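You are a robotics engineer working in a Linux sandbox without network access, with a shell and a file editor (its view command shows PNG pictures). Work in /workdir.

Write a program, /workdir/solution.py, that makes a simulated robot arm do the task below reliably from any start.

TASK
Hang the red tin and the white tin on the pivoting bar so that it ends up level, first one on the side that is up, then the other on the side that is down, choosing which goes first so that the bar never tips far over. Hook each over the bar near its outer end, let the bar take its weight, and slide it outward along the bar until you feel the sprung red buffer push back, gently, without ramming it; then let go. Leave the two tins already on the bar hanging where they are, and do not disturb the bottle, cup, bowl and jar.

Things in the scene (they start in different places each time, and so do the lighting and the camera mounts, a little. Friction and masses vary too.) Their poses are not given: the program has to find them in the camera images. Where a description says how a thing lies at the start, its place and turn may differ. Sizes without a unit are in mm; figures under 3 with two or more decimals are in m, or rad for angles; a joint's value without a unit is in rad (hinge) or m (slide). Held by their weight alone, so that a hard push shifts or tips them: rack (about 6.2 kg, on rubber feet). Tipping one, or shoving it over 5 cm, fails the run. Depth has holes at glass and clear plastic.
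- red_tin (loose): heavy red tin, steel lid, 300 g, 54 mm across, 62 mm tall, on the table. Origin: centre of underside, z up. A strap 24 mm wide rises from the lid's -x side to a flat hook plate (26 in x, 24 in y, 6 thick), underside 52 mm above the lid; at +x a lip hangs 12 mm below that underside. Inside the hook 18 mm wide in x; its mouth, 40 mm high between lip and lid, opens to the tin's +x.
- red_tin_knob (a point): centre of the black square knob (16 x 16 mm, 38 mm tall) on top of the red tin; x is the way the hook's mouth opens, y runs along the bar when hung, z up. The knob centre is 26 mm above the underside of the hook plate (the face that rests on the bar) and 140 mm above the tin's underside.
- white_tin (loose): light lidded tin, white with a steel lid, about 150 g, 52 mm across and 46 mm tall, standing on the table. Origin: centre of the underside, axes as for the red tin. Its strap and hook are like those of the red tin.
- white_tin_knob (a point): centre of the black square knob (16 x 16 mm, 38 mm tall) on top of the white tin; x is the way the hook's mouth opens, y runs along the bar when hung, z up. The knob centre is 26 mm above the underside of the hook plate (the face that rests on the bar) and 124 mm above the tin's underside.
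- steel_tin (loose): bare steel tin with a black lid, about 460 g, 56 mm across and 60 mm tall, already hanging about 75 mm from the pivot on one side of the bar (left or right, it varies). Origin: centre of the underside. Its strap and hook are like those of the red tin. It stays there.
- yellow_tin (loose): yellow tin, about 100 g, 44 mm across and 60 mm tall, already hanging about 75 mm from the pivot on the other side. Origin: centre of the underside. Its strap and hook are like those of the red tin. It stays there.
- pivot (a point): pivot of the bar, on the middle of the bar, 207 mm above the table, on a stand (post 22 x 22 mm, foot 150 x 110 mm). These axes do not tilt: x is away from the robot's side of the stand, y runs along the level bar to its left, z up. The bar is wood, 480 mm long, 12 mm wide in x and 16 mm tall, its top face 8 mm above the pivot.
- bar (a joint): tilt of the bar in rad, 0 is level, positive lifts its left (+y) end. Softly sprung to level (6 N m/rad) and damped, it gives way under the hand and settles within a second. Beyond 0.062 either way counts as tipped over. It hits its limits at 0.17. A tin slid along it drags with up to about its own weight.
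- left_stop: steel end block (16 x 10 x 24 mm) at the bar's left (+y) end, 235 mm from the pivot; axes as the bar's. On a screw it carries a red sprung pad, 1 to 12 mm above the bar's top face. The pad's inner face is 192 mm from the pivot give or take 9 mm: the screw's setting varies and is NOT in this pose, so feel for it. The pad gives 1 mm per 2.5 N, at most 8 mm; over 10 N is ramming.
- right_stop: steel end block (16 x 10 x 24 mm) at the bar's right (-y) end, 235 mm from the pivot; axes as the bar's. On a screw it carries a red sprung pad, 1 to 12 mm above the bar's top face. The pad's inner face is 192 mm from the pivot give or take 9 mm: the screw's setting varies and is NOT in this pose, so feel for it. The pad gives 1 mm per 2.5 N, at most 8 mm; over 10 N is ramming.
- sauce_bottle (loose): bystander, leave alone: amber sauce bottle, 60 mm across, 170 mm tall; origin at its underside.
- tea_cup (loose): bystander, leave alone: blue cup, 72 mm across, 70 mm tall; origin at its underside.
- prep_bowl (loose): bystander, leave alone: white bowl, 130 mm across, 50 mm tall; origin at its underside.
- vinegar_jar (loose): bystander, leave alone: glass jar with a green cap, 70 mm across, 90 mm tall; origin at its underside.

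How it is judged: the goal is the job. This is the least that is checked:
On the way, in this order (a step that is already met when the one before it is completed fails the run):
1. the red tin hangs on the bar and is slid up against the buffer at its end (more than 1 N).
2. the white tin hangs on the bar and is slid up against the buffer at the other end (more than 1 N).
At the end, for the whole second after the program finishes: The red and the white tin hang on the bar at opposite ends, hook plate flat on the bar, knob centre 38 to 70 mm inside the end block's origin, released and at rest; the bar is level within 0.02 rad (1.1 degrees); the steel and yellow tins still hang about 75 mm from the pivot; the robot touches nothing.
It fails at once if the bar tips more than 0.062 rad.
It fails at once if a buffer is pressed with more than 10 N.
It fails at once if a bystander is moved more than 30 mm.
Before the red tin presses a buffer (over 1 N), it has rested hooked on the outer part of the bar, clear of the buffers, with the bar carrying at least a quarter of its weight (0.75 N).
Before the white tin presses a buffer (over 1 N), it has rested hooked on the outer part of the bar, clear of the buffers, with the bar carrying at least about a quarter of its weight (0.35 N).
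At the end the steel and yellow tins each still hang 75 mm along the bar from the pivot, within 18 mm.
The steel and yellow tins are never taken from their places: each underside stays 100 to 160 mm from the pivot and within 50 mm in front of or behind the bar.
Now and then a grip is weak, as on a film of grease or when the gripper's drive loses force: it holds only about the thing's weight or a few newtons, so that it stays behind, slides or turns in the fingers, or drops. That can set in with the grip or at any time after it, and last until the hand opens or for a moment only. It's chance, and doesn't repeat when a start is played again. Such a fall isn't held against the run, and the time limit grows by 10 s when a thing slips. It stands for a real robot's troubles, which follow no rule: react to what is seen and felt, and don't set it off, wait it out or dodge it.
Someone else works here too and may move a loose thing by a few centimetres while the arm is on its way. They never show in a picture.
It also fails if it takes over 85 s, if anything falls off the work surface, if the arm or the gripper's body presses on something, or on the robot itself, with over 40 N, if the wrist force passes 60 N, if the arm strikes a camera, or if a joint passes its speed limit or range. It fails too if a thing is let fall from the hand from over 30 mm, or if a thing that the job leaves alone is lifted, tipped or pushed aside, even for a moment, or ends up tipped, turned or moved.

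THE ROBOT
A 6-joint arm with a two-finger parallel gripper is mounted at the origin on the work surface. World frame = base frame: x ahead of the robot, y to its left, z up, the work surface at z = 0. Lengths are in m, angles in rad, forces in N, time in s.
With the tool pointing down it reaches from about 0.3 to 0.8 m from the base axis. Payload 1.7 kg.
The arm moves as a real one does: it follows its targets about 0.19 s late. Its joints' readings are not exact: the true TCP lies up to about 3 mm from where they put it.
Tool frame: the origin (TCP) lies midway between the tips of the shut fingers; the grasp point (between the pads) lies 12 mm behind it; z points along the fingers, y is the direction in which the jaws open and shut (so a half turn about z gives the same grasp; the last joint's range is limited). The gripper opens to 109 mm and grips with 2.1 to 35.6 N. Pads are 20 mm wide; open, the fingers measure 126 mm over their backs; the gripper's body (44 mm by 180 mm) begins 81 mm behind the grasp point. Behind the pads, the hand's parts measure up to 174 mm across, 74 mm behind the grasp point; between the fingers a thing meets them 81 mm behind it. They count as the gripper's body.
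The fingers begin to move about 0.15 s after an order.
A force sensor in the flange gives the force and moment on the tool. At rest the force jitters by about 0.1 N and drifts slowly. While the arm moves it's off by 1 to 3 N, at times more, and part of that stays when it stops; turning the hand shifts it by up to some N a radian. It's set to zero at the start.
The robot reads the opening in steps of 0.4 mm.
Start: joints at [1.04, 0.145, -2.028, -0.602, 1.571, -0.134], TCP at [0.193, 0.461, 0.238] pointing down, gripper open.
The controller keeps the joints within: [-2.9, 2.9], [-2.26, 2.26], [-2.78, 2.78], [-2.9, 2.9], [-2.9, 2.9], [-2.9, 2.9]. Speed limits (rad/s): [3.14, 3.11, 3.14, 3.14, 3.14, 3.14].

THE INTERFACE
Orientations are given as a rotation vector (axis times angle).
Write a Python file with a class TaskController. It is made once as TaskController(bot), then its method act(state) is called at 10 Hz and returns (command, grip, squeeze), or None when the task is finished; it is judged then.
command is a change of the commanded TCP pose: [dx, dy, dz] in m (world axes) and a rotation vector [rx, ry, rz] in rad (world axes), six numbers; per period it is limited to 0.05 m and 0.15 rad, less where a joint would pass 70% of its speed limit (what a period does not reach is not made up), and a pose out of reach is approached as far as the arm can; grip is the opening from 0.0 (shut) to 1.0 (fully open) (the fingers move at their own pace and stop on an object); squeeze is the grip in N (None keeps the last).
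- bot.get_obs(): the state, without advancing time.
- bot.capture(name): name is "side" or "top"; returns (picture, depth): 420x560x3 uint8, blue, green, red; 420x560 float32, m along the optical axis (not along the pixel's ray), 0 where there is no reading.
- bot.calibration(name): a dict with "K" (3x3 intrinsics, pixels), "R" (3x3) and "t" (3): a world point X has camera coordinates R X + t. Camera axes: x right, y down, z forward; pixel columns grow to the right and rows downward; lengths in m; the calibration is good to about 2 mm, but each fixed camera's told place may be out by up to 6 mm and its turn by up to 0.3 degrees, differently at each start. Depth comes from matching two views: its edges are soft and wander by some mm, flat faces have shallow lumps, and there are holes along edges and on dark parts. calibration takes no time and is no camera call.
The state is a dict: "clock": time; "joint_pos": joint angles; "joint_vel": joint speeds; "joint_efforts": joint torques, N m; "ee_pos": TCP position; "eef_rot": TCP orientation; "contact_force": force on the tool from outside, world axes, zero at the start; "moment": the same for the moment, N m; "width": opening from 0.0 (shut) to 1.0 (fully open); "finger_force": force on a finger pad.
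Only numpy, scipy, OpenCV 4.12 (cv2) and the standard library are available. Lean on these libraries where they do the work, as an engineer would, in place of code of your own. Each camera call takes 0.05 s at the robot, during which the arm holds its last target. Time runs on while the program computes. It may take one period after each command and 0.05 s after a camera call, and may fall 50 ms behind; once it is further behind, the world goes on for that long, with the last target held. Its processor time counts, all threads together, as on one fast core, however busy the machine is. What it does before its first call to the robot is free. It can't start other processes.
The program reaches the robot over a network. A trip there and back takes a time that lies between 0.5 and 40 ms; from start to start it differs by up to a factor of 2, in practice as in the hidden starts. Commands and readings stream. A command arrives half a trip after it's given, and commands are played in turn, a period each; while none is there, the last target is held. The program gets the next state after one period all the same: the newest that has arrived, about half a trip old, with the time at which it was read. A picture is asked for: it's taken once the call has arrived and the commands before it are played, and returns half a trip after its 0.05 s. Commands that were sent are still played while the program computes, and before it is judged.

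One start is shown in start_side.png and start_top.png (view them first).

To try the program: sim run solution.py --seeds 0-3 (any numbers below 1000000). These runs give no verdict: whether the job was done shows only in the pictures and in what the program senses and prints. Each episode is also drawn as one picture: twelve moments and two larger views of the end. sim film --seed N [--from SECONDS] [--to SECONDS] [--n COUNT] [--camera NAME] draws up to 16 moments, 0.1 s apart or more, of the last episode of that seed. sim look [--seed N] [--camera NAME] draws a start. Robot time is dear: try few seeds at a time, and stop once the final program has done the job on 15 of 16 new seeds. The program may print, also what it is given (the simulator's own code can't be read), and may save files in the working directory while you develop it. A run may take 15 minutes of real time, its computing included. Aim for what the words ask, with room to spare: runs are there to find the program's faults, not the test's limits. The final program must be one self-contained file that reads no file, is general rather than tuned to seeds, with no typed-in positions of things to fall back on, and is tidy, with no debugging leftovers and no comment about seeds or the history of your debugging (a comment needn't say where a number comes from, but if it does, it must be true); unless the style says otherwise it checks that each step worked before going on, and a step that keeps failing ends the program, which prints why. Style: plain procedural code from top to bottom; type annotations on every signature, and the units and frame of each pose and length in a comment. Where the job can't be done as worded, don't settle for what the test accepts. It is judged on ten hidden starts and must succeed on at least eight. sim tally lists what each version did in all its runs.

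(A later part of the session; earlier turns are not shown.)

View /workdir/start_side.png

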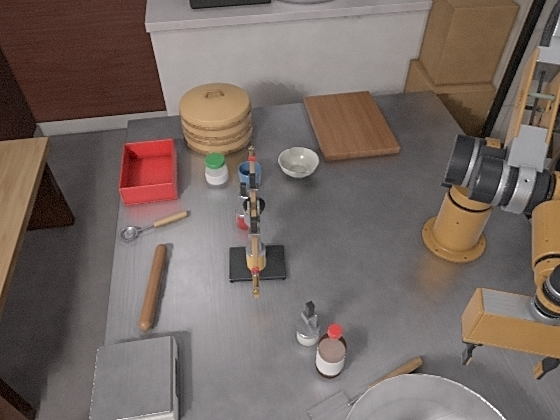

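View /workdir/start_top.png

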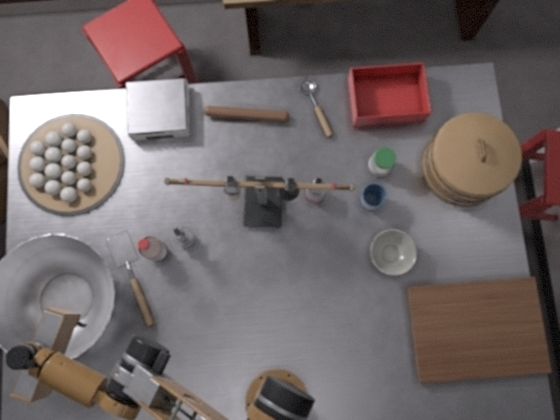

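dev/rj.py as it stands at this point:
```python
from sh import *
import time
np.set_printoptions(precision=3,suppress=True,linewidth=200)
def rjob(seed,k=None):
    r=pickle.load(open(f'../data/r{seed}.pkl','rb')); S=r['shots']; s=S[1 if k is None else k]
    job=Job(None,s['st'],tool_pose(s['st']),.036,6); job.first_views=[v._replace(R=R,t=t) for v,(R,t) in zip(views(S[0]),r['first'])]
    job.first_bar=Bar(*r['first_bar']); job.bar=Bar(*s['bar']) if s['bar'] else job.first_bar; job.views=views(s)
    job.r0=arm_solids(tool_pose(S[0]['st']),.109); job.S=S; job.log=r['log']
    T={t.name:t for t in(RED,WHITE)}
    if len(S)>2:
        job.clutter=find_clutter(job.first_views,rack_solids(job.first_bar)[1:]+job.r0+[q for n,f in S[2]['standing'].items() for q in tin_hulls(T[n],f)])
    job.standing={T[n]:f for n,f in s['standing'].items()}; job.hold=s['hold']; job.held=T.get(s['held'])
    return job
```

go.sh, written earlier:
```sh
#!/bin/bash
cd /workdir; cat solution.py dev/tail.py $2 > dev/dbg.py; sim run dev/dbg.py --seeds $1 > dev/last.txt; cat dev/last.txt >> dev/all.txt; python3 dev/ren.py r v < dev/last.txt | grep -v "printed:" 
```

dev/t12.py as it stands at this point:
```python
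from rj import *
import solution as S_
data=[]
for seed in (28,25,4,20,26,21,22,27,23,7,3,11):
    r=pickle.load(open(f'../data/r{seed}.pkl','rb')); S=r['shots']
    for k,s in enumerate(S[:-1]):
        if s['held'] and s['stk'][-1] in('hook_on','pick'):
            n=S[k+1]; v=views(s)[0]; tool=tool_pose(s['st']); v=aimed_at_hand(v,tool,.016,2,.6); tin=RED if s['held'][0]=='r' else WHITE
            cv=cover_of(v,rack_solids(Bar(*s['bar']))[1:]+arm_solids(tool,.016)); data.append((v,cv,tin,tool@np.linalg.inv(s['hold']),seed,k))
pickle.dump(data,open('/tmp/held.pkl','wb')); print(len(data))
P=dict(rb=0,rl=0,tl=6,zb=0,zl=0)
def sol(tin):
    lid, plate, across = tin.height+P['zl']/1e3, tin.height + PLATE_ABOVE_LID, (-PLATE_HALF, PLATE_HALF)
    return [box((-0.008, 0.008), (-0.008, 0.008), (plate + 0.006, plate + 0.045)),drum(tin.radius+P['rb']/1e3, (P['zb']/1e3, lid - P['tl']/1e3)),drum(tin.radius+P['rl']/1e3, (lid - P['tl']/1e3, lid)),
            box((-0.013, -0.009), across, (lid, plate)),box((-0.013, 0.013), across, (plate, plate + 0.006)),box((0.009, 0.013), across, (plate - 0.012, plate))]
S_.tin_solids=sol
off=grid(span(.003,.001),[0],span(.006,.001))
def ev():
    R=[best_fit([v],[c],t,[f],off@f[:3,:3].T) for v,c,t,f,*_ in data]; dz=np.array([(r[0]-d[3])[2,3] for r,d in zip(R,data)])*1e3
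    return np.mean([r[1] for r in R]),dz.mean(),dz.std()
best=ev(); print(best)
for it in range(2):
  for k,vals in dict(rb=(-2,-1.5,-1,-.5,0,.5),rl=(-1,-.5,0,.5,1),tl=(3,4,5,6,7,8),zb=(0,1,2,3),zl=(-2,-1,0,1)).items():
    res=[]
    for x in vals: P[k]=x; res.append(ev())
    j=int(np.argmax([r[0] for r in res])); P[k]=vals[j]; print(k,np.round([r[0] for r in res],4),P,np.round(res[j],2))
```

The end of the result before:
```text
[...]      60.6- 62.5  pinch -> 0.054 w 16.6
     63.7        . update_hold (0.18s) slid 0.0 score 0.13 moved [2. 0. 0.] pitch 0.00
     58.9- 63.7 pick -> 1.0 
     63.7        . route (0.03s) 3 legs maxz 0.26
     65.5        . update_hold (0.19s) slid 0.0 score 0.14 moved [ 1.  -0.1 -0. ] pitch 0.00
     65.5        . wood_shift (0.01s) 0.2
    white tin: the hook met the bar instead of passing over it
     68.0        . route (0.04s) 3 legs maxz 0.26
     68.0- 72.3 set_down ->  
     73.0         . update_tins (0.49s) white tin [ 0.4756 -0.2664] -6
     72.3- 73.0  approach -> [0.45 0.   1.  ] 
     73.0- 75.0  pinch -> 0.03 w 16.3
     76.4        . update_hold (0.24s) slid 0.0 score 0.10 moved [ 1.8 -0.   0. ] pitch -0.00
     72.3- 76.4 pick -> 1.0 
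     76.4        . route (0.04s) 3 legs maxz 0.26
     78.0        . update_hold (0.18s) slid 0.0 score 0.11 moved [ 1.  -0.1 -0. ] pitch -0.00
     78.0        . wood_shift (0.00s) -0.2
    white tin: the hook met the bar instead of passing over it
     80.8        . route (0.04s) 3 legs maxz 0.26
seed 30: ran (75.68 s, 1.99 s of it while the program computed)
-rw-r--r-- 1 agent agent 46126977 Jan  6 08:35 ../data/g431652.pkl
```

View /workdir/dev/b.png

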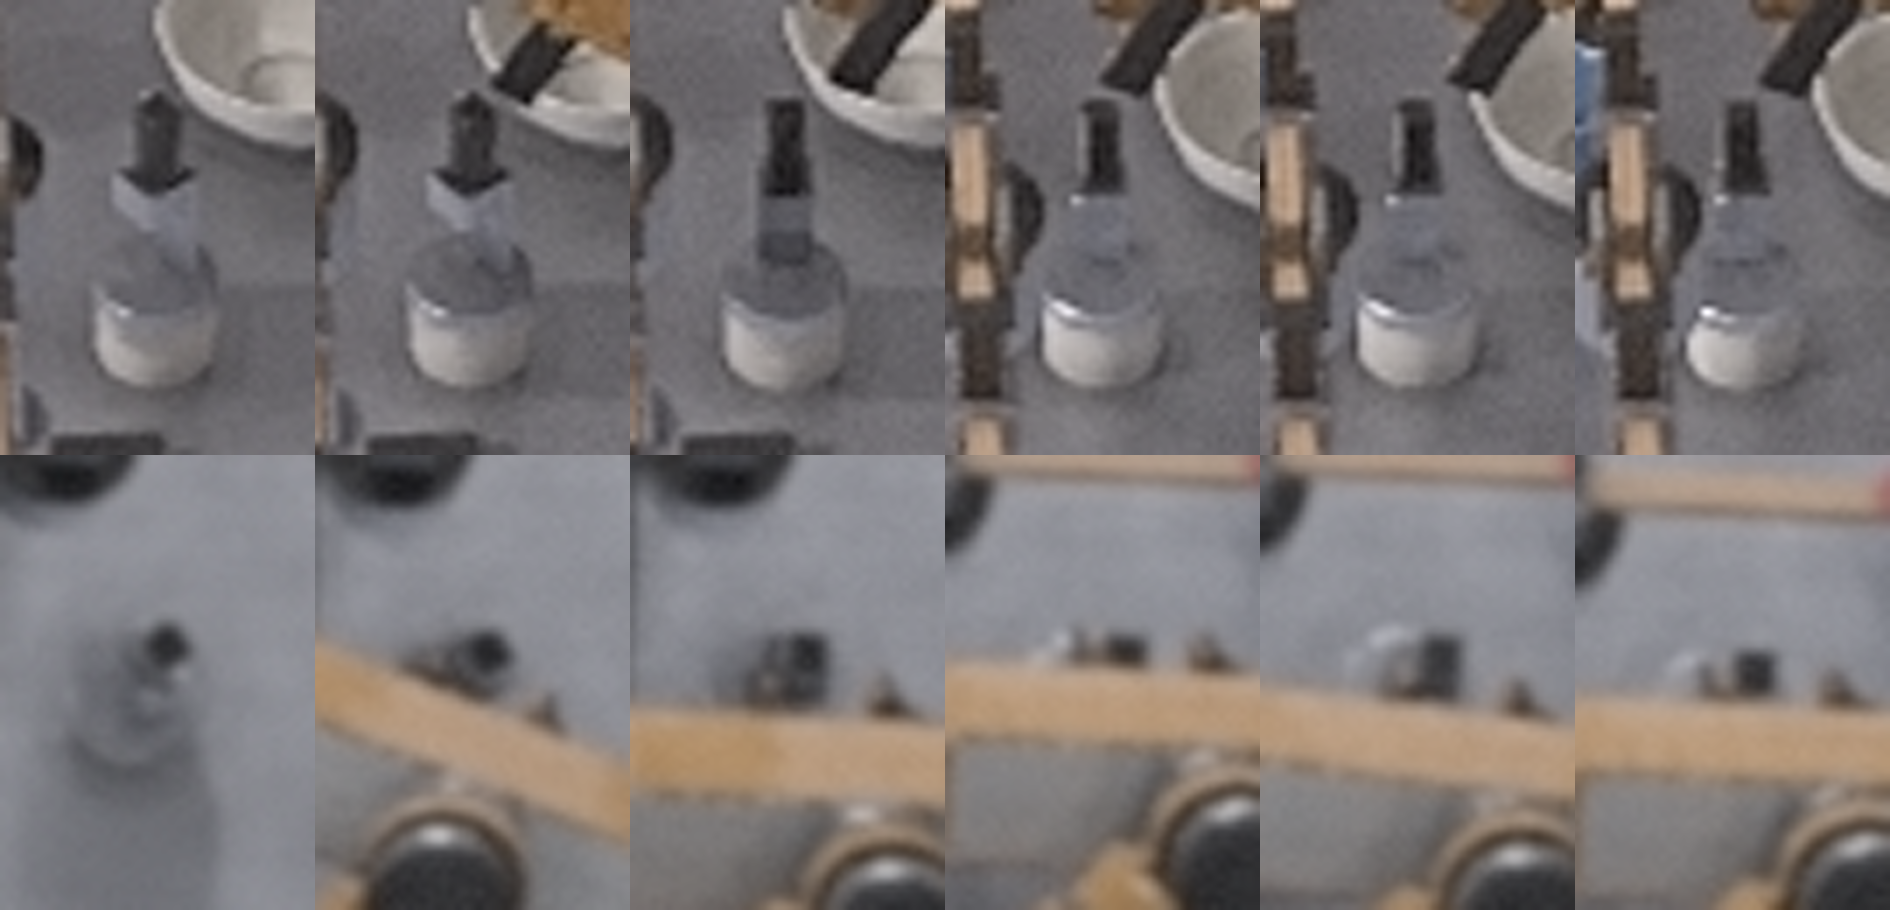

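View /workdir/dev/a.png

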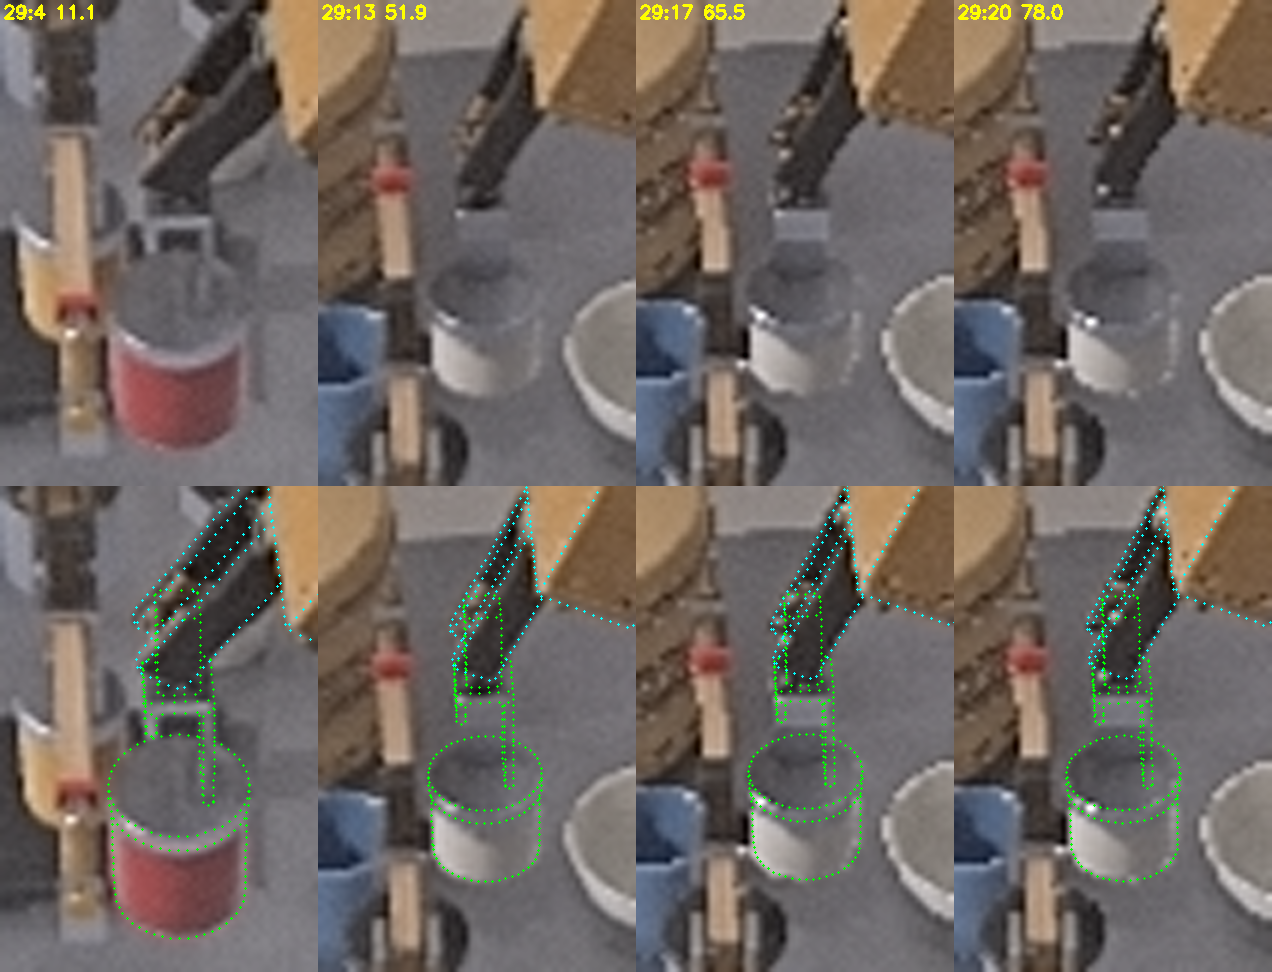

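```bash
cd /workdir/dev; cat > mkgt.py <<'E'
from rj import *
import glob,re
D=[]
for fn in sorted(glob.glob('../data/r*.pkl')):
    seed=int(re.findall(r'r(\d+)\.pkl',fn)[0]); job=rjob(seed); S=job.S
    if len(S)<3: continue
    # first pick of each tin: yaw of the hand at the best pinch
    picks=[list(g) for k,g in itertools.groupby(job.log,lambda l:l['stk'][:1]==['pick']) if k]; done=set()
    for g in picks:
        pin=[list(q)[-1] for k,q in itertools.groupby(g,lambda l:l['stk'][-1]=='pinch') if k]
        if not pin: continue
        l=pin[-1]; T=tool_pose(l); tin=RED if l['ee_pos'][2]>.128 else WHITE
        if tin in done: continue
        done.add(tin); yaw=np.arctan2(T[0,1],-T[1,1]); w=l['width']*109
        if seed==29 and tin is WHITE: yaw=np.radians(33); w=16
        if w>16.7: continue
        ks=[k for k,s in enumerate(S) if s['stk'][-1]=='approach' and s['st']['clock']<l['clock']]; k=ks[-1]
        p=place(T,(0,0,-.012))*(1,1,0); V=job.first_views
        C=[cover_of(v,rack_solids(job.first_bar)[1:]+job.r0) for v in V]
        f=find_tin(V,C,tin,slim_things(V,C),None)
        sets=[]
        if np.linalg.norm(f[:3,3]-p)<.008: sets.append((V,C,f[:3,3]))
        s=S[k]; V2=[v._replace(R=n[1],t=n[2]) for v,n in zip(views(s),S[k+1]['views'])]; C2=[cover_of(v,rack_solids(Bar(*s['bar']))[1:]+arm_solids(tool_pose(s['st']),.036)) for v in V2]
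        sets.append((V2,C2,p))
        for j,(V_,C_,p_) in enumerate(sets): D.append(([v._replace(depth=v.depth[:1,:1]) for v in V_],C_,tin,p_,yaw,w,seed,j==len(sets)-1))
        print(seed,tin.name,'gt %.0f w %.1f vis %.0f'%(np.degrees(yaw),w,np.degrees(yaw_of(f))))
pickle.dump(D,open('/tmp/gt.pkl','wb')); print(len(D))
H=pickle.load(open('/tmp/held.pkl','rb'))
job=rjob(29)
for k in(13,17,20):
    s=job.S[k]; v=views(s)[0]; tool=tool_pose(s['st']); H.append((aimed_at_hand(v,tool,.016,2,.6),cover_of(v,rack_solids(Bar(*s['bar']))[1:]+arm_solids(tool,.016)),WHITE,tool@np.linalg.inv(s['hold']),29,k))
off=grid(span(.003,.001),span(.002,.001),[-.002,0])
for v,c,t,f,seed,k in H:
    q=np.array([best_fit([v],[c],t,[f@pose(yaw=j*np.pi/2)],off)[1] for j in range(4)])
    if f[2,3]>.08: print(seed,k,q[0].round(3),(q[1:]-q[0]).round(3))
E
OMP_NUM_THREADS=1 python3 mkgt.py
```

```text
Traceback (most recent call last):
  File "/workdir/dev/mkgt.py", line 23, in <module>
    s=S[k]; V2=[v._replace(R=n[1],t=n[2]) for v,n in zip(views(s),S[k+1]['views'])]; C2=[cover_of(v,rack_solids(Bar(*s['bar']))[1:]+arm_solids(tool_pose(s['st']),.036)) for v in V2]
                                                                  ~^^^^^
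IndexError: list index out of range
```

```bash
cd /workdir/dev; sed -i "s/S\[k+1\]\['views'\]/S[min(k+1,len(S)-1)]['views']/; s/if len(S)<3: continue/if len(S)<5: continue/" mkgt.py; OMP_NUM_THREADS=1 python3 mkgt.py
```

```text
Traceback (most recent call last):
  File "/workdir/dev/mkgt.py", line 17, in <module>
    ks=[k for k,s in enumerate(S) if s['stk'][-1]=='approach' and s['st']['clock']<l['clock']]; k=ks[-1]
                                     ~~~~~~~~^^^^
IndexError: list index out of range
```

```bash
cd /workdir && wc -l solution.py && sed -n 1,620p solution.py
```

```bash
cd /workdir && sed -n 620,1250p solution.py
```

```bash
cd /workdir/dev && ls -la . data | head -150; cat go.sh tail.py mkgt.py common.py rj.py ed.py
```

```text
1203 solution.py
"""Hang the red and the white tin on the pivoting bar so that it ends up level.

The heavy red tin goes first, on the side that is up: that swings the bar just as far the other
way, and the white tin on the opposite end then brings it level.

Units are m, rad, N and s throughout. A pose is a 4x4 matrix from the named frame to the world
(robot base) frame, unless its comment says otherwise. Frames:
  tool  origin at the TCP, z along the fingers, y along the jaws' travel.
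  tin   origin at the centre of the underside, z up, x the way the hook's mouth opens.
  bar   origin at the pivot, y along the bar to the left, x away from the robot; tilts with the bar.
A side of the bar is +1 (left) or -1 (right). A station is a distance from the pivot along the bar.
"""
import itertools
from dataclasses import dataclass, field
from typing import Any, Callable, Generator, NamedTuple, Optional

import cv2
import numpy as np
from scipy import ndimage
from scipy.spatial import ConvexHull, cKDTree
from scipy.spatial.transform import Rotation

Array = np.ndarray
Command = tuple[Array, float, float]  # change of the TCP pose (m and rad, world axes), grip, squeeze (N)
Steps = Generator[Command, None, Any]  # a piece of the job, yielding one command a period


class Tin(NamedTuple):
    name: str
    radius: float  # m
    height: float  # m, underside to lid
    weight: float  # N


class View(NamedTuple):
    K: Array  # px, intrinsics
    R: Array  # world to camera axes
    t: Array  # m, world origin in the camera frame
    image: Array  # blue, green, red
    depth: Array  # m along the optical axis, 0 where unknown


class Bar(NamedTuple):
    x: float  # m, pivot in the world frame
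    y: float  # m, pivot in the world frame
    yaw: float  # rad about world z
    tilt: float  # rad, positive lifts the left end
    pads: dict[int, float]  # m, station of the pad's inner face on each side
    light_side: int  # where the yellow tin hangs, which is up at the start


class Obstacles(NamedTuple):
    hulls: list[Array]  # outward face planes (m, world frame) of each known thing
    clutter: cKDTree  # m, world frame: points that fill everything else on the table


@dataclass
class Job:
    bot: Any
    state: dict
    target: Array  # commanded tool pose
    opening: float  # m, commanded
    squeeze: float  # N, commanded
    views: list[View] = field(default_factory=list)  # the latest pictures, with corrected calibrations
    first_views: list[View] = field(default_factory=list)  # taken with the arm out of the way
    first_bar: Optional[Bar] = None  # the bar as first_views show it
    bar: Optional[Bar] = None  # the bar now
    clutter: Optional[cKDTree] = None  # m, world frame
    standing: dict[Tin, Array] = field(default_factory=dict)  # poses of the tins on the table
    hung: dict[Tin, Array] = field(default_factory=dict)  # poses, in the bar frame, of the tins hung so far
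    held: Optional[Tin] = None
    hold: Optional[Array] = None  # tool pose in the held tin's frame
    carrying: bool = False  # whether a loosening hold should interrupt the motion


class Setback(Exception):
    """A step did not work, and may be tried again."""


class Failure(Exception):
    """The job cannot go on."""


RED = Tin("red tin", 0.027, 0.062, 2.94)
WHITE = Tin("white tin", 0.026, 0.046, 1.47)
PLATE_ABOVE_LID = 0.052  # m, to the face of the hook that rests on the bar
PLATE_HALF = 0.012  # m, half the hook plate along the bar
GRASP_ABOVE_LID = 0.084  # m, a little above the knob's centre so that the fingertips clear the buffer
KNOB_WIDTH = 0.016  # m
KNOB_EDGE_WIDTH = 0.0152  # m; the pads close further than this when only the knob's top edge is left between them

PIVOT_HEIGHT = 0.207  # m, world z
BAR_TOP = 0.008  # m, bar frame z
BAR_STIFFNESS = 6.6  # N m/rad: the spring, plus the pull to level of tins that hang below the pivot
START_TILT = 0.041  # rad, from the weights of the steel and yellow tins
TIPPED = 0.062  # rad
PAD_STATION = 0.192  # m, nominal
PAD_THICKNESS = 0.005  # m
PAD_STIFFNESS = 2500.0  # N/m

SHOULDER_HEIGHT, ARM_OFFSET = 0.2706, 0.0668  # m: above the table; left of the base axis
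UPPER_ARM, FOREARM, WRIST_LINK, HAND_LENGTH = 0.3608, 0.2908, 0.2037, 0.2244  # m
SENSOR_BEHIND_TCP, GRASP_BEHIND_TCP = 0.189, 0.012  # m along tool z
FULL_OPENING, WORK_OPENING = 0.109, 0.036  # m
LIGHT_SQUEEZE, FIRM_SQUEEZE = 6.0, 32.0  # N
PERIOD = 0.1  # s
CAMERAS = ("side", "top")

HOVER = 0.06  # m back along tool z from a grasp
CARRY_HEIGHT = 0.02  # m, tin's underside above the table
ENTRY_GAP = 0.042  # m, tin's axis in front of the bar before hooking
ENTRY_LIFT = 0.021  # m, hook plate above the bar, so that the bar passes between lip and lid
SLIDE_LENGTH = 0.022  # m between hook and pad where the tin is first hung
BUFFER_PUSH = 1.4  # N above the sliding drag at which the slide stops
ATTEMPTS = 4


# ---------------------------------------------------------------- geometry

def pose(position: Any = (0, 0, 0), roll: float = 0.0, pitch: float = 0.0, yaw: float = 0.0) -> Array:
    """Pose from a position (m) and turns (rad) about the parent frame's x, then y, then z."""
    matrix = np.eye(4)
    matrix[:3, 3] = position
    if roll or pitch or yaw:
        matrix[:3, :3] = Rotation.from_euler("xyz", (roll, pitch, yaw)).as_matrix()
    return matrix


def place(frame: Array, points: Any) -> Array:
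    """Points (m) given in a frame, expressed in that frame's parent."""
    return np.asarray(points) @ frame[:3, :3].T + frame[:3, 3]


def yaw_of(frame: Array) -> float:
    """Heading (rad about world z) of a pose's x axis."""
    return float(np.arctan2(frame[1, 0], frame[0, 0]))


def change(start: Array, goal: Array) -> Array:
    """Shift (m) and rotation vector (rad), in world axes, from one pose to another."""
    return np.r_[goal[:3, 3] - start[:3, 3], cv2.Rodrigues(goal[:3, :3] @ start[:3, :3].T)[0].ravel()]


def between(start: Array, goal: Array, shares: Array) -> list[Array]:
    """Poses at shares of the straight way from one pose to another."""
    frames = []
    for part in shares[:, None] * change(start, goal):
        frames.append(pose(start[:3, 3] + part[:3]))
        frames[-1][:3, :3] = cv2.Rodrigues(part[3:])[0] @ start[:3, :3]
    return frames


def grid(*axes: Any) -> Array:
    """Every combination of the axes' values, one to a row."""
    return np.stack(np.meshgrid(*axes, indexing="ij"), -1).reshape(-1, len(axes))


def span(half: float, step: float) -> Array:
    """Values from -half to half."""
    return np.arange(-round(half / step), round(half / step) + 1) * step


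# ---------------------------------------------------------------- shapes of the things and the robot

def box(x: tuple, y: tuple, z: tuple) -> Array:
    """Upright prism (lower ring, upper ring of corners) from its ranges; m in the owner's frame."""
    ring = [(x[0], y[0]), (x[1], y[0]), (x[1], y[1]), (x[0], y[1])]
    return np.array([[(*corner, level) for corner in ring] for level in z])


def drum(radius: float, z: tuple, y: float = 0.0) -> Array:
    """Upright cylinder as a prism (lower ring, upper ring of corners); m in the owner's frame."""
    turn = np.linspace(0, 2 * np.pi, 24, endpoint=False)
    return np.array([np.c_[radius * np.cos(turn), y + radius * np.sin(turn), np.full(24, level)] for level in z])


def tin_solids(tin: Tin) -> list[Array]:
    """Knob, body, lid, strap, hook plate and lip; m in the tin frame."""
    lid, plate, across = tin.height, tin.height + PLATE_ABOVE_LID, (-PLATE_HALF, PLATE_HALF)
    return [box((-0.008, 0.008), (-0.008, 0.008), (plate + 0.006, plate + 0.045)),
            drum(tin.radius, (0.0, lid - 0.008)),
            drum(tin.radius + 0.001, (lid - 0.008, lid)),
            box((-0.013, -0.009), across, (lid, plate)),
            box((-0.013, 0.013), across, (plate, plate + 0.006)),
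            box((0.009, 0.013), across, (plate - 0.012, plate))]


def tin_hulls(tin: Tin, frame: Array) -> list[Array]:
    """Body and hook of a tin at a pose, as two convex solids; m in the world frame."""
    hook = box((-0.013, 0.013), (-PLATE_HALF, PLATE_HALF), (tin.height, tin.height + PLATE_ABOVE_LID + 0.045))
    return [place(frame, drum(tin.radius, (0.0, tin.height))), place(frame, hook)]


def bar_pose(bar: Bar, tilt: float) -> Array:
    """Pose of the bar frame at a tilt (rad)."""
    return pose((bar.x, bar.y, PIVOT_HEIGHT), roll=tilt, yaw=bar.yaw)


def on_bar(tin: Tin, side: int, station: float, lift: float = 0.0, gap: float = 0.0) -> Array:
    """Pose in the bar frame of a tin hung at a station (m), then lifted (m) and drawn toward the robot (m)."""
    return pose((-gap, side * station, BAR_TOP + lift - tin.height - PLATE_ABOVE_LID))


def foot_solid() -> Array:
    """The stand's foot; m in the frame of the level bar."""
    return box((-0.075, 0.075), (-0.055, 0.055), (-PIVOT_HEIGHT, -0.190))


def rack_solids(bar: Bar) -> list[Array]:
    """Foot, post, bar, end stops and the two tins that hang there from the start; m in the world frame."""
    stand = [foot_solid(), box((-0.016, 0.016), (-0.013, 0.013), (-0.190, 0.014))]
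    tilting = [box((-0.006, 0.006), (-0.240, 0.240), (-BAR_TOP, BAR_TOP))]
    for side in (1, -1):
        tilting += [box((-0.008, 0.008), (side * bar.pads[side], side * 0.255), (BAR_TOP, 0.024)),
                    drum(0.022 if side == bar.light_side else 0.028, (-0.104, -0.044), side * 0.075),
                    box((-0.013, 0.013), (side * 0.063, side * 0.087), (-0.044, 0.014)),
                    box((-0.009, 0.009), (side * 0.066, side * 0.084), (0.014, 0.053))]
    return [place(bar_pose(bar, 0.0), s) for s in stand] + [place(bar_pose(bar, bar.tilt), s) for s in tilting]


def hand_solids(opening: float) -> list[Array]:
    """The gripper's body and its two fingers at an opening (m); m in the tool frame."""
    inner, outer = opening / 2, opening / 2 + 0.0085
    return [box((-0.0215, 0.0215), (-0.0905, 0.0905), (-0.182, -0.0985)),
            box((-0.010, 0.010), (inner, outer), (-0.0985, 0.001)),
            box((-0.010, 0.010), (-outer, -inner), (-0.0985, 0.001))]


def arm_at(tool: Array) -> tuple[Array, Array]:
    """Shoulder, elbow, fourth joint and wrist (m, world frame), and the first four joint angles, for a tool pose."""
    wrist = tool[:3, 3] - HAND_LENGTH * tool[:3, 2]
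    radial = np.sqrt(max(wrist[:2] @ wrist[:2] - ARM_OFFSET ** 2, 0.0))
    heading = np.arctan2(wrist[1], wrist[0]) - np.arctan2(ARM_OFFSET, radial)
    ahead, left = np.array([np.cos(heading), np.sin(heading), 0]), np.array([-np.sin(heading), np.cos(heading), 0])
    link = np.arctan2(-tool[2, 2], tool[:3, 2] @ ahead)  # rad forward from upright, as is lean
    out, up = radial - WRIST_LINK * np.sin(link), wrist[2] - SHOULDER_HEIGHT - WRIST_LINK * np.cos(link)
    bend = np.arccos(np.clip((out ** 2 + up ** 2 - UPPER_ARM ** 2 - FOREARM ** 2) / (2 * UPPER_ARM * FOREARM), -1, 1))
    lean = np.arctan2(out, up) - np.arctan2(FOREARM * np.sin(bend), UPPER_ARM + FOREARM * np.cos(bend))
    in_plane = np.array([(0, 0), (UPPER_ARM * np.sin(lean), UPPER_ARM * np.cos(lean)), (out, up)])
    joints = in_plane @ np.array([ahead, (0, 0, 1)]) + ARM_OFFSET * left + (0, 0, SHOULDER_HEIGHT)
    return np.r_[joints, [wrist]], np.array([heading, lean, -bend, link - lean - bend])


def arm_solids(tool: Array, opening: float) -> list[Array]:
    """Convex solids (m, world frame) that enclose the arm and the hand at a tool pose and an opening (m)."""
    joints = np.r_[[(0, 0, 0)], arm_at(tool)[0], [place(tool, (0, 0, -0.21))]]
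    ball = grid(*[(-1, 0, 1)] * 3)
    ball = ball / np.maximum(1, np.linalg.norm(ball, axis=1, keepdims=True))
    links = [joints[k:k + 2, None] + radius * ball for k, radius in enumerate((0.10, 0.11, 0.11, 0.05, 0.04))]
    return links + [place(tool, solid) for solid in hand_solids(opening)]


def grasp_on(tin: Tin, lean: float, twist: float = 0.0) -> Array:
    """Tool pose in the tin frame that holds the knob, the hand leaning (rad) to the strap's side and twisted (rad)."""
    knob = pose((0, 0, tin.height + GRASP_ABOVE_LID), roll=np.pi, pitch=-lean, yaw=twist)
    return knob @ pose((0, 0, GRASP_BEHIND_TCP))


def backed_off(tool: Array) -> Array:
    """The tool pose drawn back along the fingers until they are clear of the knob."""
    return tool @ pose((0, 0, -HOVER))


# ---------------------------------------------------------------- reading pictures

def project(view: View, points: Array) -> Array:
    """Pixels of world points (m)."""
    seen = (points.reshape(-1, 3) @ (view.K @ view.R).T + view.K @ view.t).reshape(points.shape)
    return seen[..., :2] / seen[..., 2:]


def sample(image: Array, pixels: Array) -> Array:
    """Bilinear look-up at a table of pixels (rows x columns x 2)."""
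    return cv2.remap(image, pixels.astype(np.float32), None, cv2.INTER_LINEAR, borderMode=cv2.BORDER_REPLICATE)


def cloud(view: View, cover: Any = 0) -> Array:
    """World points (m) of the depth readings that are not covered."""
    rows, columns = np.nonzero((view.depth > 0) & (cover == 0))
    rays = np.c_[columns, rows, np.ones(len(rows))] @ np.linalg.inv(view.K).T
    return (rays * view.depth[rows, columns, None] - view.t) @ view.R


def redness(image: Array) -> Array:
    """0.1 to 0.4 on red things; about 0 on grey, wood and the orange of the robot."""
    blue, green, red = np.moveaxis(image, -1, 0)
    return (red - 2 * green + blue) / (red + green + blue + 30)


def warmth(image: Array) -> Array:
    """About 0.2 on wood and the orange of the robot; about 0 on grey."""
    blue, green, red = np.moveaxis(image, -1, 0)
    return (red - blue) / (red + green + blue + 30)


def cover_of(view: View, solids: list[Array], margin: int = 1) -> Array:
    """1 at the pixels within a margin (px) of convex solids (m, world frame), else 0."""
    cover = np.zeros(view.depth.shape, np.uint8)
    for solid in solids:
        cv2.fillConvexPoly(cover, cv2.convexHull(np.round(project(view, solid.reshape(-1, 3))).astype(np.int32)), 1)
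    return cv2.dilate(cover, cv2.getStructuringElement(cv2.MORPH_ELLIPSE, (2 * margin + 1,) * 2)).astype(np.float32)


def visible_edges(view: View, solids: list[Array], frame: Array, spacing: float) -> tuple[Array, Array, Array]:
    """Points (m, world frame) at a spacing (m) along the edges that the camera sees of prisms given in a frame.

    Also returns each point's unit normal in the picture, pointing away from its prism, and that prism's index.
    """
    eye = place(np.linalg.inv(frame), -view.R.T @ view.t)  # m, the prisms' frame
    points, tangents, owners, faces = [], [], [], []
    for index, solid in enumerate(solids):
        ring, following = solid[0], np.roll(solid, -1, 1)
        outward = np.cross(following[0] - ring, (0, 0, 1))
        outward *= np.sign((ring[0] - ring.mean(0)) @ outward[0]) / np.linalg.norm(outward, axis=1, keepdims=True)
        faces.append((np.r_[outward, [(0, 0, -1), (0, 0, 1)]], np.r_[ring, solid[:, 0]]))
< truncated lines 317-380 >
...r(top: View) -> Array:
    """Pose of the level bar, good to about 15 mm: the long thin ridge at its height in the top camera's depth."""
    points = cloud(top)
    points = points[(abs(points[:, 2] - PIVOT_HEIGHT) < 0.03) & (np.hypot(*points[:, :2].T) < 1.0)][:, :2]
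    cells = tuple(np.round((points + 1.0) / 0.01).astype(int).T)
    occupied = np.zeros((201, 201), bool)
    occupied[cells] = True
    labels = ndimage.label(ndimage.binary_dilation(occupied, iterations=2))[0][cells]
    best, least_error = None, 0.15  # m
    for label in np.nonzero(np.bincount(labels) > 100)[0]:
        ridge = points[labels == label]
        line = cv2.fitLine((ridge * 1000).astype(np.float32), cv2.DIST_HUBER, 0, 0.01, 0.01).ravel().astype(float)
        along, anchor = line[:2] * np.sign(line[1]), line[2:] / 1000
        offsets = abs((ridge - anchor) @ (along[1], -along[0]))
        stations = ((ridge - anchor) @ along)[offsets < 0.012]
        if len(stations) and (error := abs(np.ptp(stations) - 0.5) + 3 * np.median(offsets)) < least_error:
            middle = anchor + along * (stations.min() + stations.max()) / 2
            best, least_error = pose((*middle, PIVOT_HEIGHT), yaw=np.arctan2(-along[0], along[1])), error
    if best is None:
        raise Failure("the bar is not in sight")
    return best


def edge_shift(view: View, solid: Array, frame: Array, axis: int, search: float) -> float:
    """How far (m), within a search range (m), a prism given in a frame lies along one of that frame's axes."""
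    shifts = span(search, 0.00025)
    points, normals, _ = visible_edges(view, [solid], frame, 0.002)
    pixels = project(view, points + shifts[:, None, None] * frame[:3, axis])
    way = pixels[-1, 0] - pixels[0, 0]
    crossed = abs(normals @ way) > 0.8 * np.linalg.norm(way)
    scores = edge_strength(np.log(view.image + 20), pixels[:, crossed], normals[crossed]).mean(1)
    return float(shifts[np.argmax(scores)])


def wood_shift(view: View, bar: Bar, side: int) -> float:
    """How far (m, along bar x) the wood next to one pad lies from where the bar is thought to be."""
    wood = box((-0.006, 0.006), (side * 0.145, side * (bar.pads[side] - 0.004)), (-BAR_TOP, BAR_TOP))
    return edge_shift(view, wood, bar_pose(bar, bar.tilt), 0, 0.006)


def find_bar(views: list[View]) -> Bar:
    """The bar at the start: its two red pads triangulated, then the edges of the foot and the wood."""
    rough, spots, pads = rough_bar(views[1]), [], {}
    for view in views:
        red = np.clip(redness(view.image), 0, 0.4)
        spots.append(cv2.GaussianBlur(cv2.morphologyEx(red, cv2.MORPH_TOPHAT, np.ones((9, 9), np.uint8)), (0, 0), 1.2))
    for side in (1, -1):
        pads[side] = place(rough, (0, side * (PAD_STATION + PAD_THICKNESS / 2), BAR_TOP + 0.0065))  # m, world frame
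        for half, step in (((0.014, 0.036, 0.018), 0.002), ((0.002, 0.002, 0.002), 0.0005)):
            trials = pads[side] + grid(*(span(reach, step) for reach in half))
            scores = np.prod([sample(spot, project(view, trials[:, None])) for view, spot in zip(views, spots)], 0)
            pads[side] = trials[np.argmax(scores)]
    across, middle = pads[1] - pads[-1], (pads[1] + pads[-1]) / 2
    station, slope = (np.linalg.norm(across) - PAD_THICKNESS) / 2, across[2] / np.linalg.norm(across)
    if abs(station - PAD_STATION) > 0.015 or abs(slope) < START_TILT / 4:
        raise Failure("the bar's pads are not where they should be, or it is unclear which end is up")
    yaw, up = np.arctan2(-across[0], across[1]), int(np.sign(slope))
    level = pose((*middle[:2], PIVOT_HEIGHT), yaw=yaw)
    along = edge_shift(views[1], foot_solid(), level, 1, 0.012)
    bar = Bar(*place(level, (0, along, 0))[:2], yaw, up * START_TILT, {1: station - along, -1: station + along}, up)
    left, right = (wood_shift(views[0], bar, side) for side in (1, -1))
    return bar._replace(x=bar.x + (left + right) / 2, yaw=yaw + (right - left) / (2 * 0.165))


def bar_tilt(job: Job, hiding: list[Array]) -> float:
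    """The tilt (rad) at which the bar's ends, where solids (m, world frame) do not hide them, match the first pictures."""
    bar, tilts = job.first_bar, span(0.1, 0.001)
    ends = np.concatenate([grid(span(0.005, 0.0025), side * np.arange(bar.pads[side] - 0.012, 0.258, 0.0015), [0.016])
                           for side in (1, -1)])  # m, bar frame
    trials = np.array([place(bar_pose(bar, tilt), ends) for tilt in tilts])
    costs = np.zeros(len(tilts))
    for first, view in zip(job.first_views, job.views):
        then = sample(first.image, project(first, place(bar_pose(bar, bar.tilt), ends))[None])
        pixels = project(first, trials)
        now, free = sample(view.image, pixels), 1 - sample(cover_of(view, hiding, 2), pixels)
        mismatch = (((redness(now) - redness(then)) / 0.05) ** 2 + ((warmth(now) - warmth(then)) / 0.05) ** 2
                    + (np.log((now.mean(-1) + 20) / (then.mean(-1) + 20)) / 0.4) ** 2)
        costs += np.sum(free * (mismatch / (mismatch + 1) - 0.4), 1)
    return float(tilts[np.argmin(costs)])


# ---------------------------------------------------------------- finding the tins

def tin_scores(views: list[View], covers: list[Array], tin: Tin, frame: Array, offsets: Array) -> Array:
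    """How well the pictures show the tin's edges at a pose moved by each offset (m, world axes).

    Covered pixels have no say. A tin in plain view scores about 0.2.
    """
    votes, weights = np.zeros(len(offsets)), np.full(len(offsets), 80.0)
    for view, cover in zip(views, covers):
        points, normals, owners = visible_edges(view, tin_solids(tin), frame, 0.0035)
        pixels = project(view, points + offsets[:, None])
        low, high = np.maximum([pixels.min((0, 1)) - 3, pixels.max((0, 1)) + 4], 0).astype(int)
        log_image = np.log(view.image[low[1]:high[1], low[0]:high[0]] + 20)
        if log_image.size:
            strength, knob = edge_strength(log_image, pixels - low, normals), owners == 0
            darker = step_across(log_image.mean(-1), pixels[:, knob] - low, normals[knob], 1.2)
            strength[:, knob] += 0.5 * np.tanh(darker / 0.3)
            free = 1 - sample(cover, pixels)
            votes += np.sum(strength * free, 1)
            weights += free.sum(1)
    return votes / weights


def best_fit(views: list[View], covers: list[Array], tin: Tin, frames: list[Array], offsets: Array,
             bonus: Any = 0.0) -> tuple[Array, float]:
    """The tin pose, out of some poses moved by each offset (m, world axes), with the best score plus bonus."""
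    table = np.array([tin_scores(views, covers, tin, frame, offsets) for frame in frames])
    row, column = np.unravel_index(np.argmax(table + bonus), table.shape)
    return pose(offsets[column]) @ frames[row], float(table[row, column])


def colours_fit(views: list[View], covers: list[Array], tin: Tin, frame: Array) -> bool:
    """Whether what is uncovered of a tin at a pose has a grey lid, and a wall that is red just if the tin is."""
    walls, lids = [], []
    for view, cover in zip(views, covers):
        eye = place(np.linalg.inv(frame), -view.R.T @ view.t)
        turn, share = grid(np.arctan2(eye[1], eye[0]) + span(1.0, 0.1), np.linspace(0.2, 0.7, 5)).T
        wall = np.c_[tin.radius * np.cos(turn), tin.radius * np.sin(turn), share * tin.height]
        lid = grid(span(0.015, 0.003), span(0.015, 0.003), [tin.height])
        wall, lid = place(frame, wall)[None], place(frame, lid)[None]
        wall_pixels, lid_pixels = project(view, wall), project(view, lid)
        foremost = sample(view.depth, wall_pixels) > wall @ view.R[2] + view.t[2] - 0.06  # nothing stands before it
        walls.extend(sample(view.image, wall_pixels)[foremost & (sample(cover, wall_pixels) < 0.5)])
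        lids.extend(sample(view.image, lid_pixels)[sample(cover, lid_pixels) < 0.5])
    if not walls or not lids:
        return False
    red = np.percentile(redness(np.array(walls)), 85) > 0.075
    return bool(red == (tin is RED) and abs(np.median(warmth(np.array(lids)))) < 0.035)


def slim_things(views: list[View], covers: list[Array]) -> Array:
    """Places on the table (m, world frame) within reach where the depth shows something of a tin's size."""
    points, cell = np.concatenate([cloud(view, cover) for view, cover in zip(views, covers)]), 0.005  # cell in m
    edges = (np.arange(0.0, 0.9, cell), np.arange(-0.9, 0.9, cell))
    body, hook = (np.minimum(np.histogram2d(*points[(points[:, 2] > low) & (points[:, 2] < high), :2].T, edges)[0], 6)
                  for low, high in ((0.03, 0.085), (0.085, 0.16)))
    distance = np.hypot(*np.meshgrid(span(0.06, cell), span(0.06, cell)))
    around = 1.5 * ((distance > 0.045) & (distance <= 0.06))
    votes = cv2.filter2D(body, -1, (distance < 0.03) - around) + cv2.filter2D(hook, -1, 3 * (distance < 0.018) - around)
    votes = cv2.GaussianBlur(votes, (0, 0), 1.0)
    peaks = np.argwhere((votes == ndimage.maximum_filter(votes, 11)) & (votes > 60))
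    peaks = peaks[np.argsort(-votes[tuple(peaks.T)])]
    places = np.c_[edges[0][peaks[:, 0]] + cell / 2, edges[1][peaks[:, 1]] + cell / 2, np.zeros(len(peaks))]
    reach = np.linalg.norm(places, axis=1)
    return places[(reach > 0.26) & (reach < 0.8)][:6]


def find_tin(views: list[View], covers: list[Array], tin: Tin, places: Array, known: Optional[Array]) -> Optional[Array]:
    """Pose of a tin standing at one of the places (m, world frame) or near its known pose, if it is in sight.

    The square knob gives the heading only up to quarter turns, and the steel strap hardly shows against the
    table, so the quarter turn nearest the known heading, or else with the mouth away from the robot, is favoured.
    """
    heading = 0.0 if known is None else yaw_of(known)  # rad
    coarse, fine = grid(span(0.012, 0.002), span(0.012, 0.002), [0]), grid(span(0.003, 0.001), span(0.003, 0.001), [0])
    if known is not None:
        places = [known[:3, 3]] + [p for p in places if 0.01 < np.linalg.norm(p - known[:3, 3]) < 0.15]
    fits = [best_fit(views, covers, tin, [pose(p, yaw=heading)], coarse) for p in places]
    fits = [fit for fit in fits if fit[1] > 0.09 and colours_fit(views, covers, tin, fit[0])]
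    if not fits:
        return None
    frame = max(fits, key=lambda fit: fit[1])[0]
    if known is not None and np.linalg.norm(frame[:3, 3] - known[:3, 3]) < 0.006:
        return best_fit(views, covers, tin, [frame], fine)[0]
    frame = best_fit(views, covers, tin, [frame @ pose(yaw=turn) for turn in span(0.72, 0.12)], fine)[0]
    turns = grid(np.arange(-1, 2) * np.pi / 2, span(0.08, 0.04)).sum(1)
    bonus = 0.1 * np.cos(yaw_of(frame) + turns - heading)[:, None]
    return best_fit(views, covers, tin, [frame @ pose(yaw=turn) for turn in turns], fine / 3, bonus)[0]


def find_clutter(views: list[View], known: list[Array]) -> cKDTree:
    """Points (m, world frame) that fill whatever stands on the table apart from the known solids."""
    points = np.concatenate([cloud(view, cover_of(view, known, 5)) for view in views])
    points = points[(points[:, 2] > 0.025) & (points[:, 2] < 0.19) & (np.hypot(*points[:, :2].T) < 0.95)]
    cells, counts = np.unique(np.round(points / 0.01).astype(int), axis=0, return_counts=True)
    cells = cells[counts >= 4]
    necks = cells[cells[:, 2] > 13]  # under a bottle's cap there are shoulders that the depth does not show
    cells = np.concatenate([cells] + [necks + shift for shift in grid((-1, 0, 1), (-1, 0, 1), [0])])
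    columns = np.concatenate([cells[cells[:, 2] >= level] * (1, 1, 0) + (0, 0, level) for level in range(1, 20)])
    return cKDTree(np.unique(columns, axis=0) * 0.01)


# ---------------------------------------------------------------- planning

def fixed_solids(job: Job) -> list[Array]:
    """The rack and everything that hangs on it; m in the world frame."""
    frame = bar_pose(job.bar, job.bar.tilt)
    return rack_solids(job.bar) + [s for tin, spot in job.hung.items() for s in tin_hulls(tin, frame @ spot)]


def obstacles_of(job: Job, but: Optional[Tin] = None) -> Obstacles:
    """Everything that must not be touched, but for one tin."""
    solids = fixed_solids(job) + [s for tin, frame in job.standing.items() if tin is not but for s in tin_hulls(tin, frame)]
    return Obstacles([np.unique(ConvexHull(s.reshape(-1, 3)).equations.round(6), axis=0) for s in solids], job.clutter)


def moving_points(opening: float, tin: Optional[Tin] = None, hold: Optional[Array] = None) -> Array:
    """Points (m, tool frame) over the hand at an opening (m), and over a tin held at a tool pose in its frame."""
    fingers = np.array([-1, 1]) * (opening / 2 + 0.009)
    points = [grid(span(0.022, 0.022), span(0.09, 0.018), (-0.086, -0.11, -0.135, -0.16, -0.182)),
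              grid((-0.01, 0.01), fingers, np.linspace(-0.075, 0.0, 6))]
    if tin is not None:
        body = drum(tin.radius, np.linspace(0, tin.height, 4))[:, ::2].reshape(-1, 3)
        hook = grid((-0.013, 0.013), (-PLATE_HALF, PLATE_HALF), tin.height + np.linspace(0.015, 0.058, 4))
        points.append(place(np.linalg.inv(hold), np.r_[body, hook]))
    return np.concatenate(points)


def clearance(obstacles: Obstacles, moving: Array, tools: list[Array]) -> Array:
    """For each tool pose, the gap (m) from the obstacles to the moving points (m, tool frame) and the wrist link.

    It is -1 where the arm cannot take the pose with room to spare from its limits, itself and the table.
    """
    points, able = [], []
    for tool in tools:
        joints, angles = arm_at(tool)
        points.append(np.r_[np.linspace(joints[2], joints[3], 5), place(tool, moving)])
        able.append(-2.66 < angles[2] < -0.5 and angles[3] > -2.72 and joints[2, 2] > 0.10
                    and np.hypot(*joints[2, :2]) > 0.155)
    radii = np.r_[0.065, 0.05, 0.04, 0.04, 0.04, np.zeros(len(moving))]  # m
    points = np.concatenate(points)
    gaps = np.full(len(points), 0.1)
    low = points[:, 2] < 0.27
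    gaps[low] = np.minimum(0.1, obstacles.clutter.query(points[low], distance_upper_bound=0.1)[0] - 0.005)
    for planes in obstacles.hulls:
        gaps = np.minimum(gaps, (planes[:, :3] @ points.T + planes[:, 3:]).max(0))
    return np.where(able, (gaps.reshape(len(tools), -1) - radii).min(1), -1.0)


def righted(tool: Array) -> Array:
    """The tool pose, turned upright about the jaws' axis if it leans away from the robot, which shortens the reach."""
    return tool @ pose(pitch=max(0.0, -np.arcsin(tool[2, 0])))


def route(obstacles: Obstacles, moving: Array, start: Array, goal: Array, low: bool) -> Optional[list[Array]]:
    """Tool poses to pass from start to goal: sideways, up, across, down and sideways, each only as needed.

    The moving points are in the tool frame (m). With low set, a way near the table is preferred.
    """
    ends, checked = np.array([start[:3, 3], goal[:3, 3]]), {}
    end_gaps = np.maximum(clearance(obstacles, moving, [start, goal]), 0.0)
```

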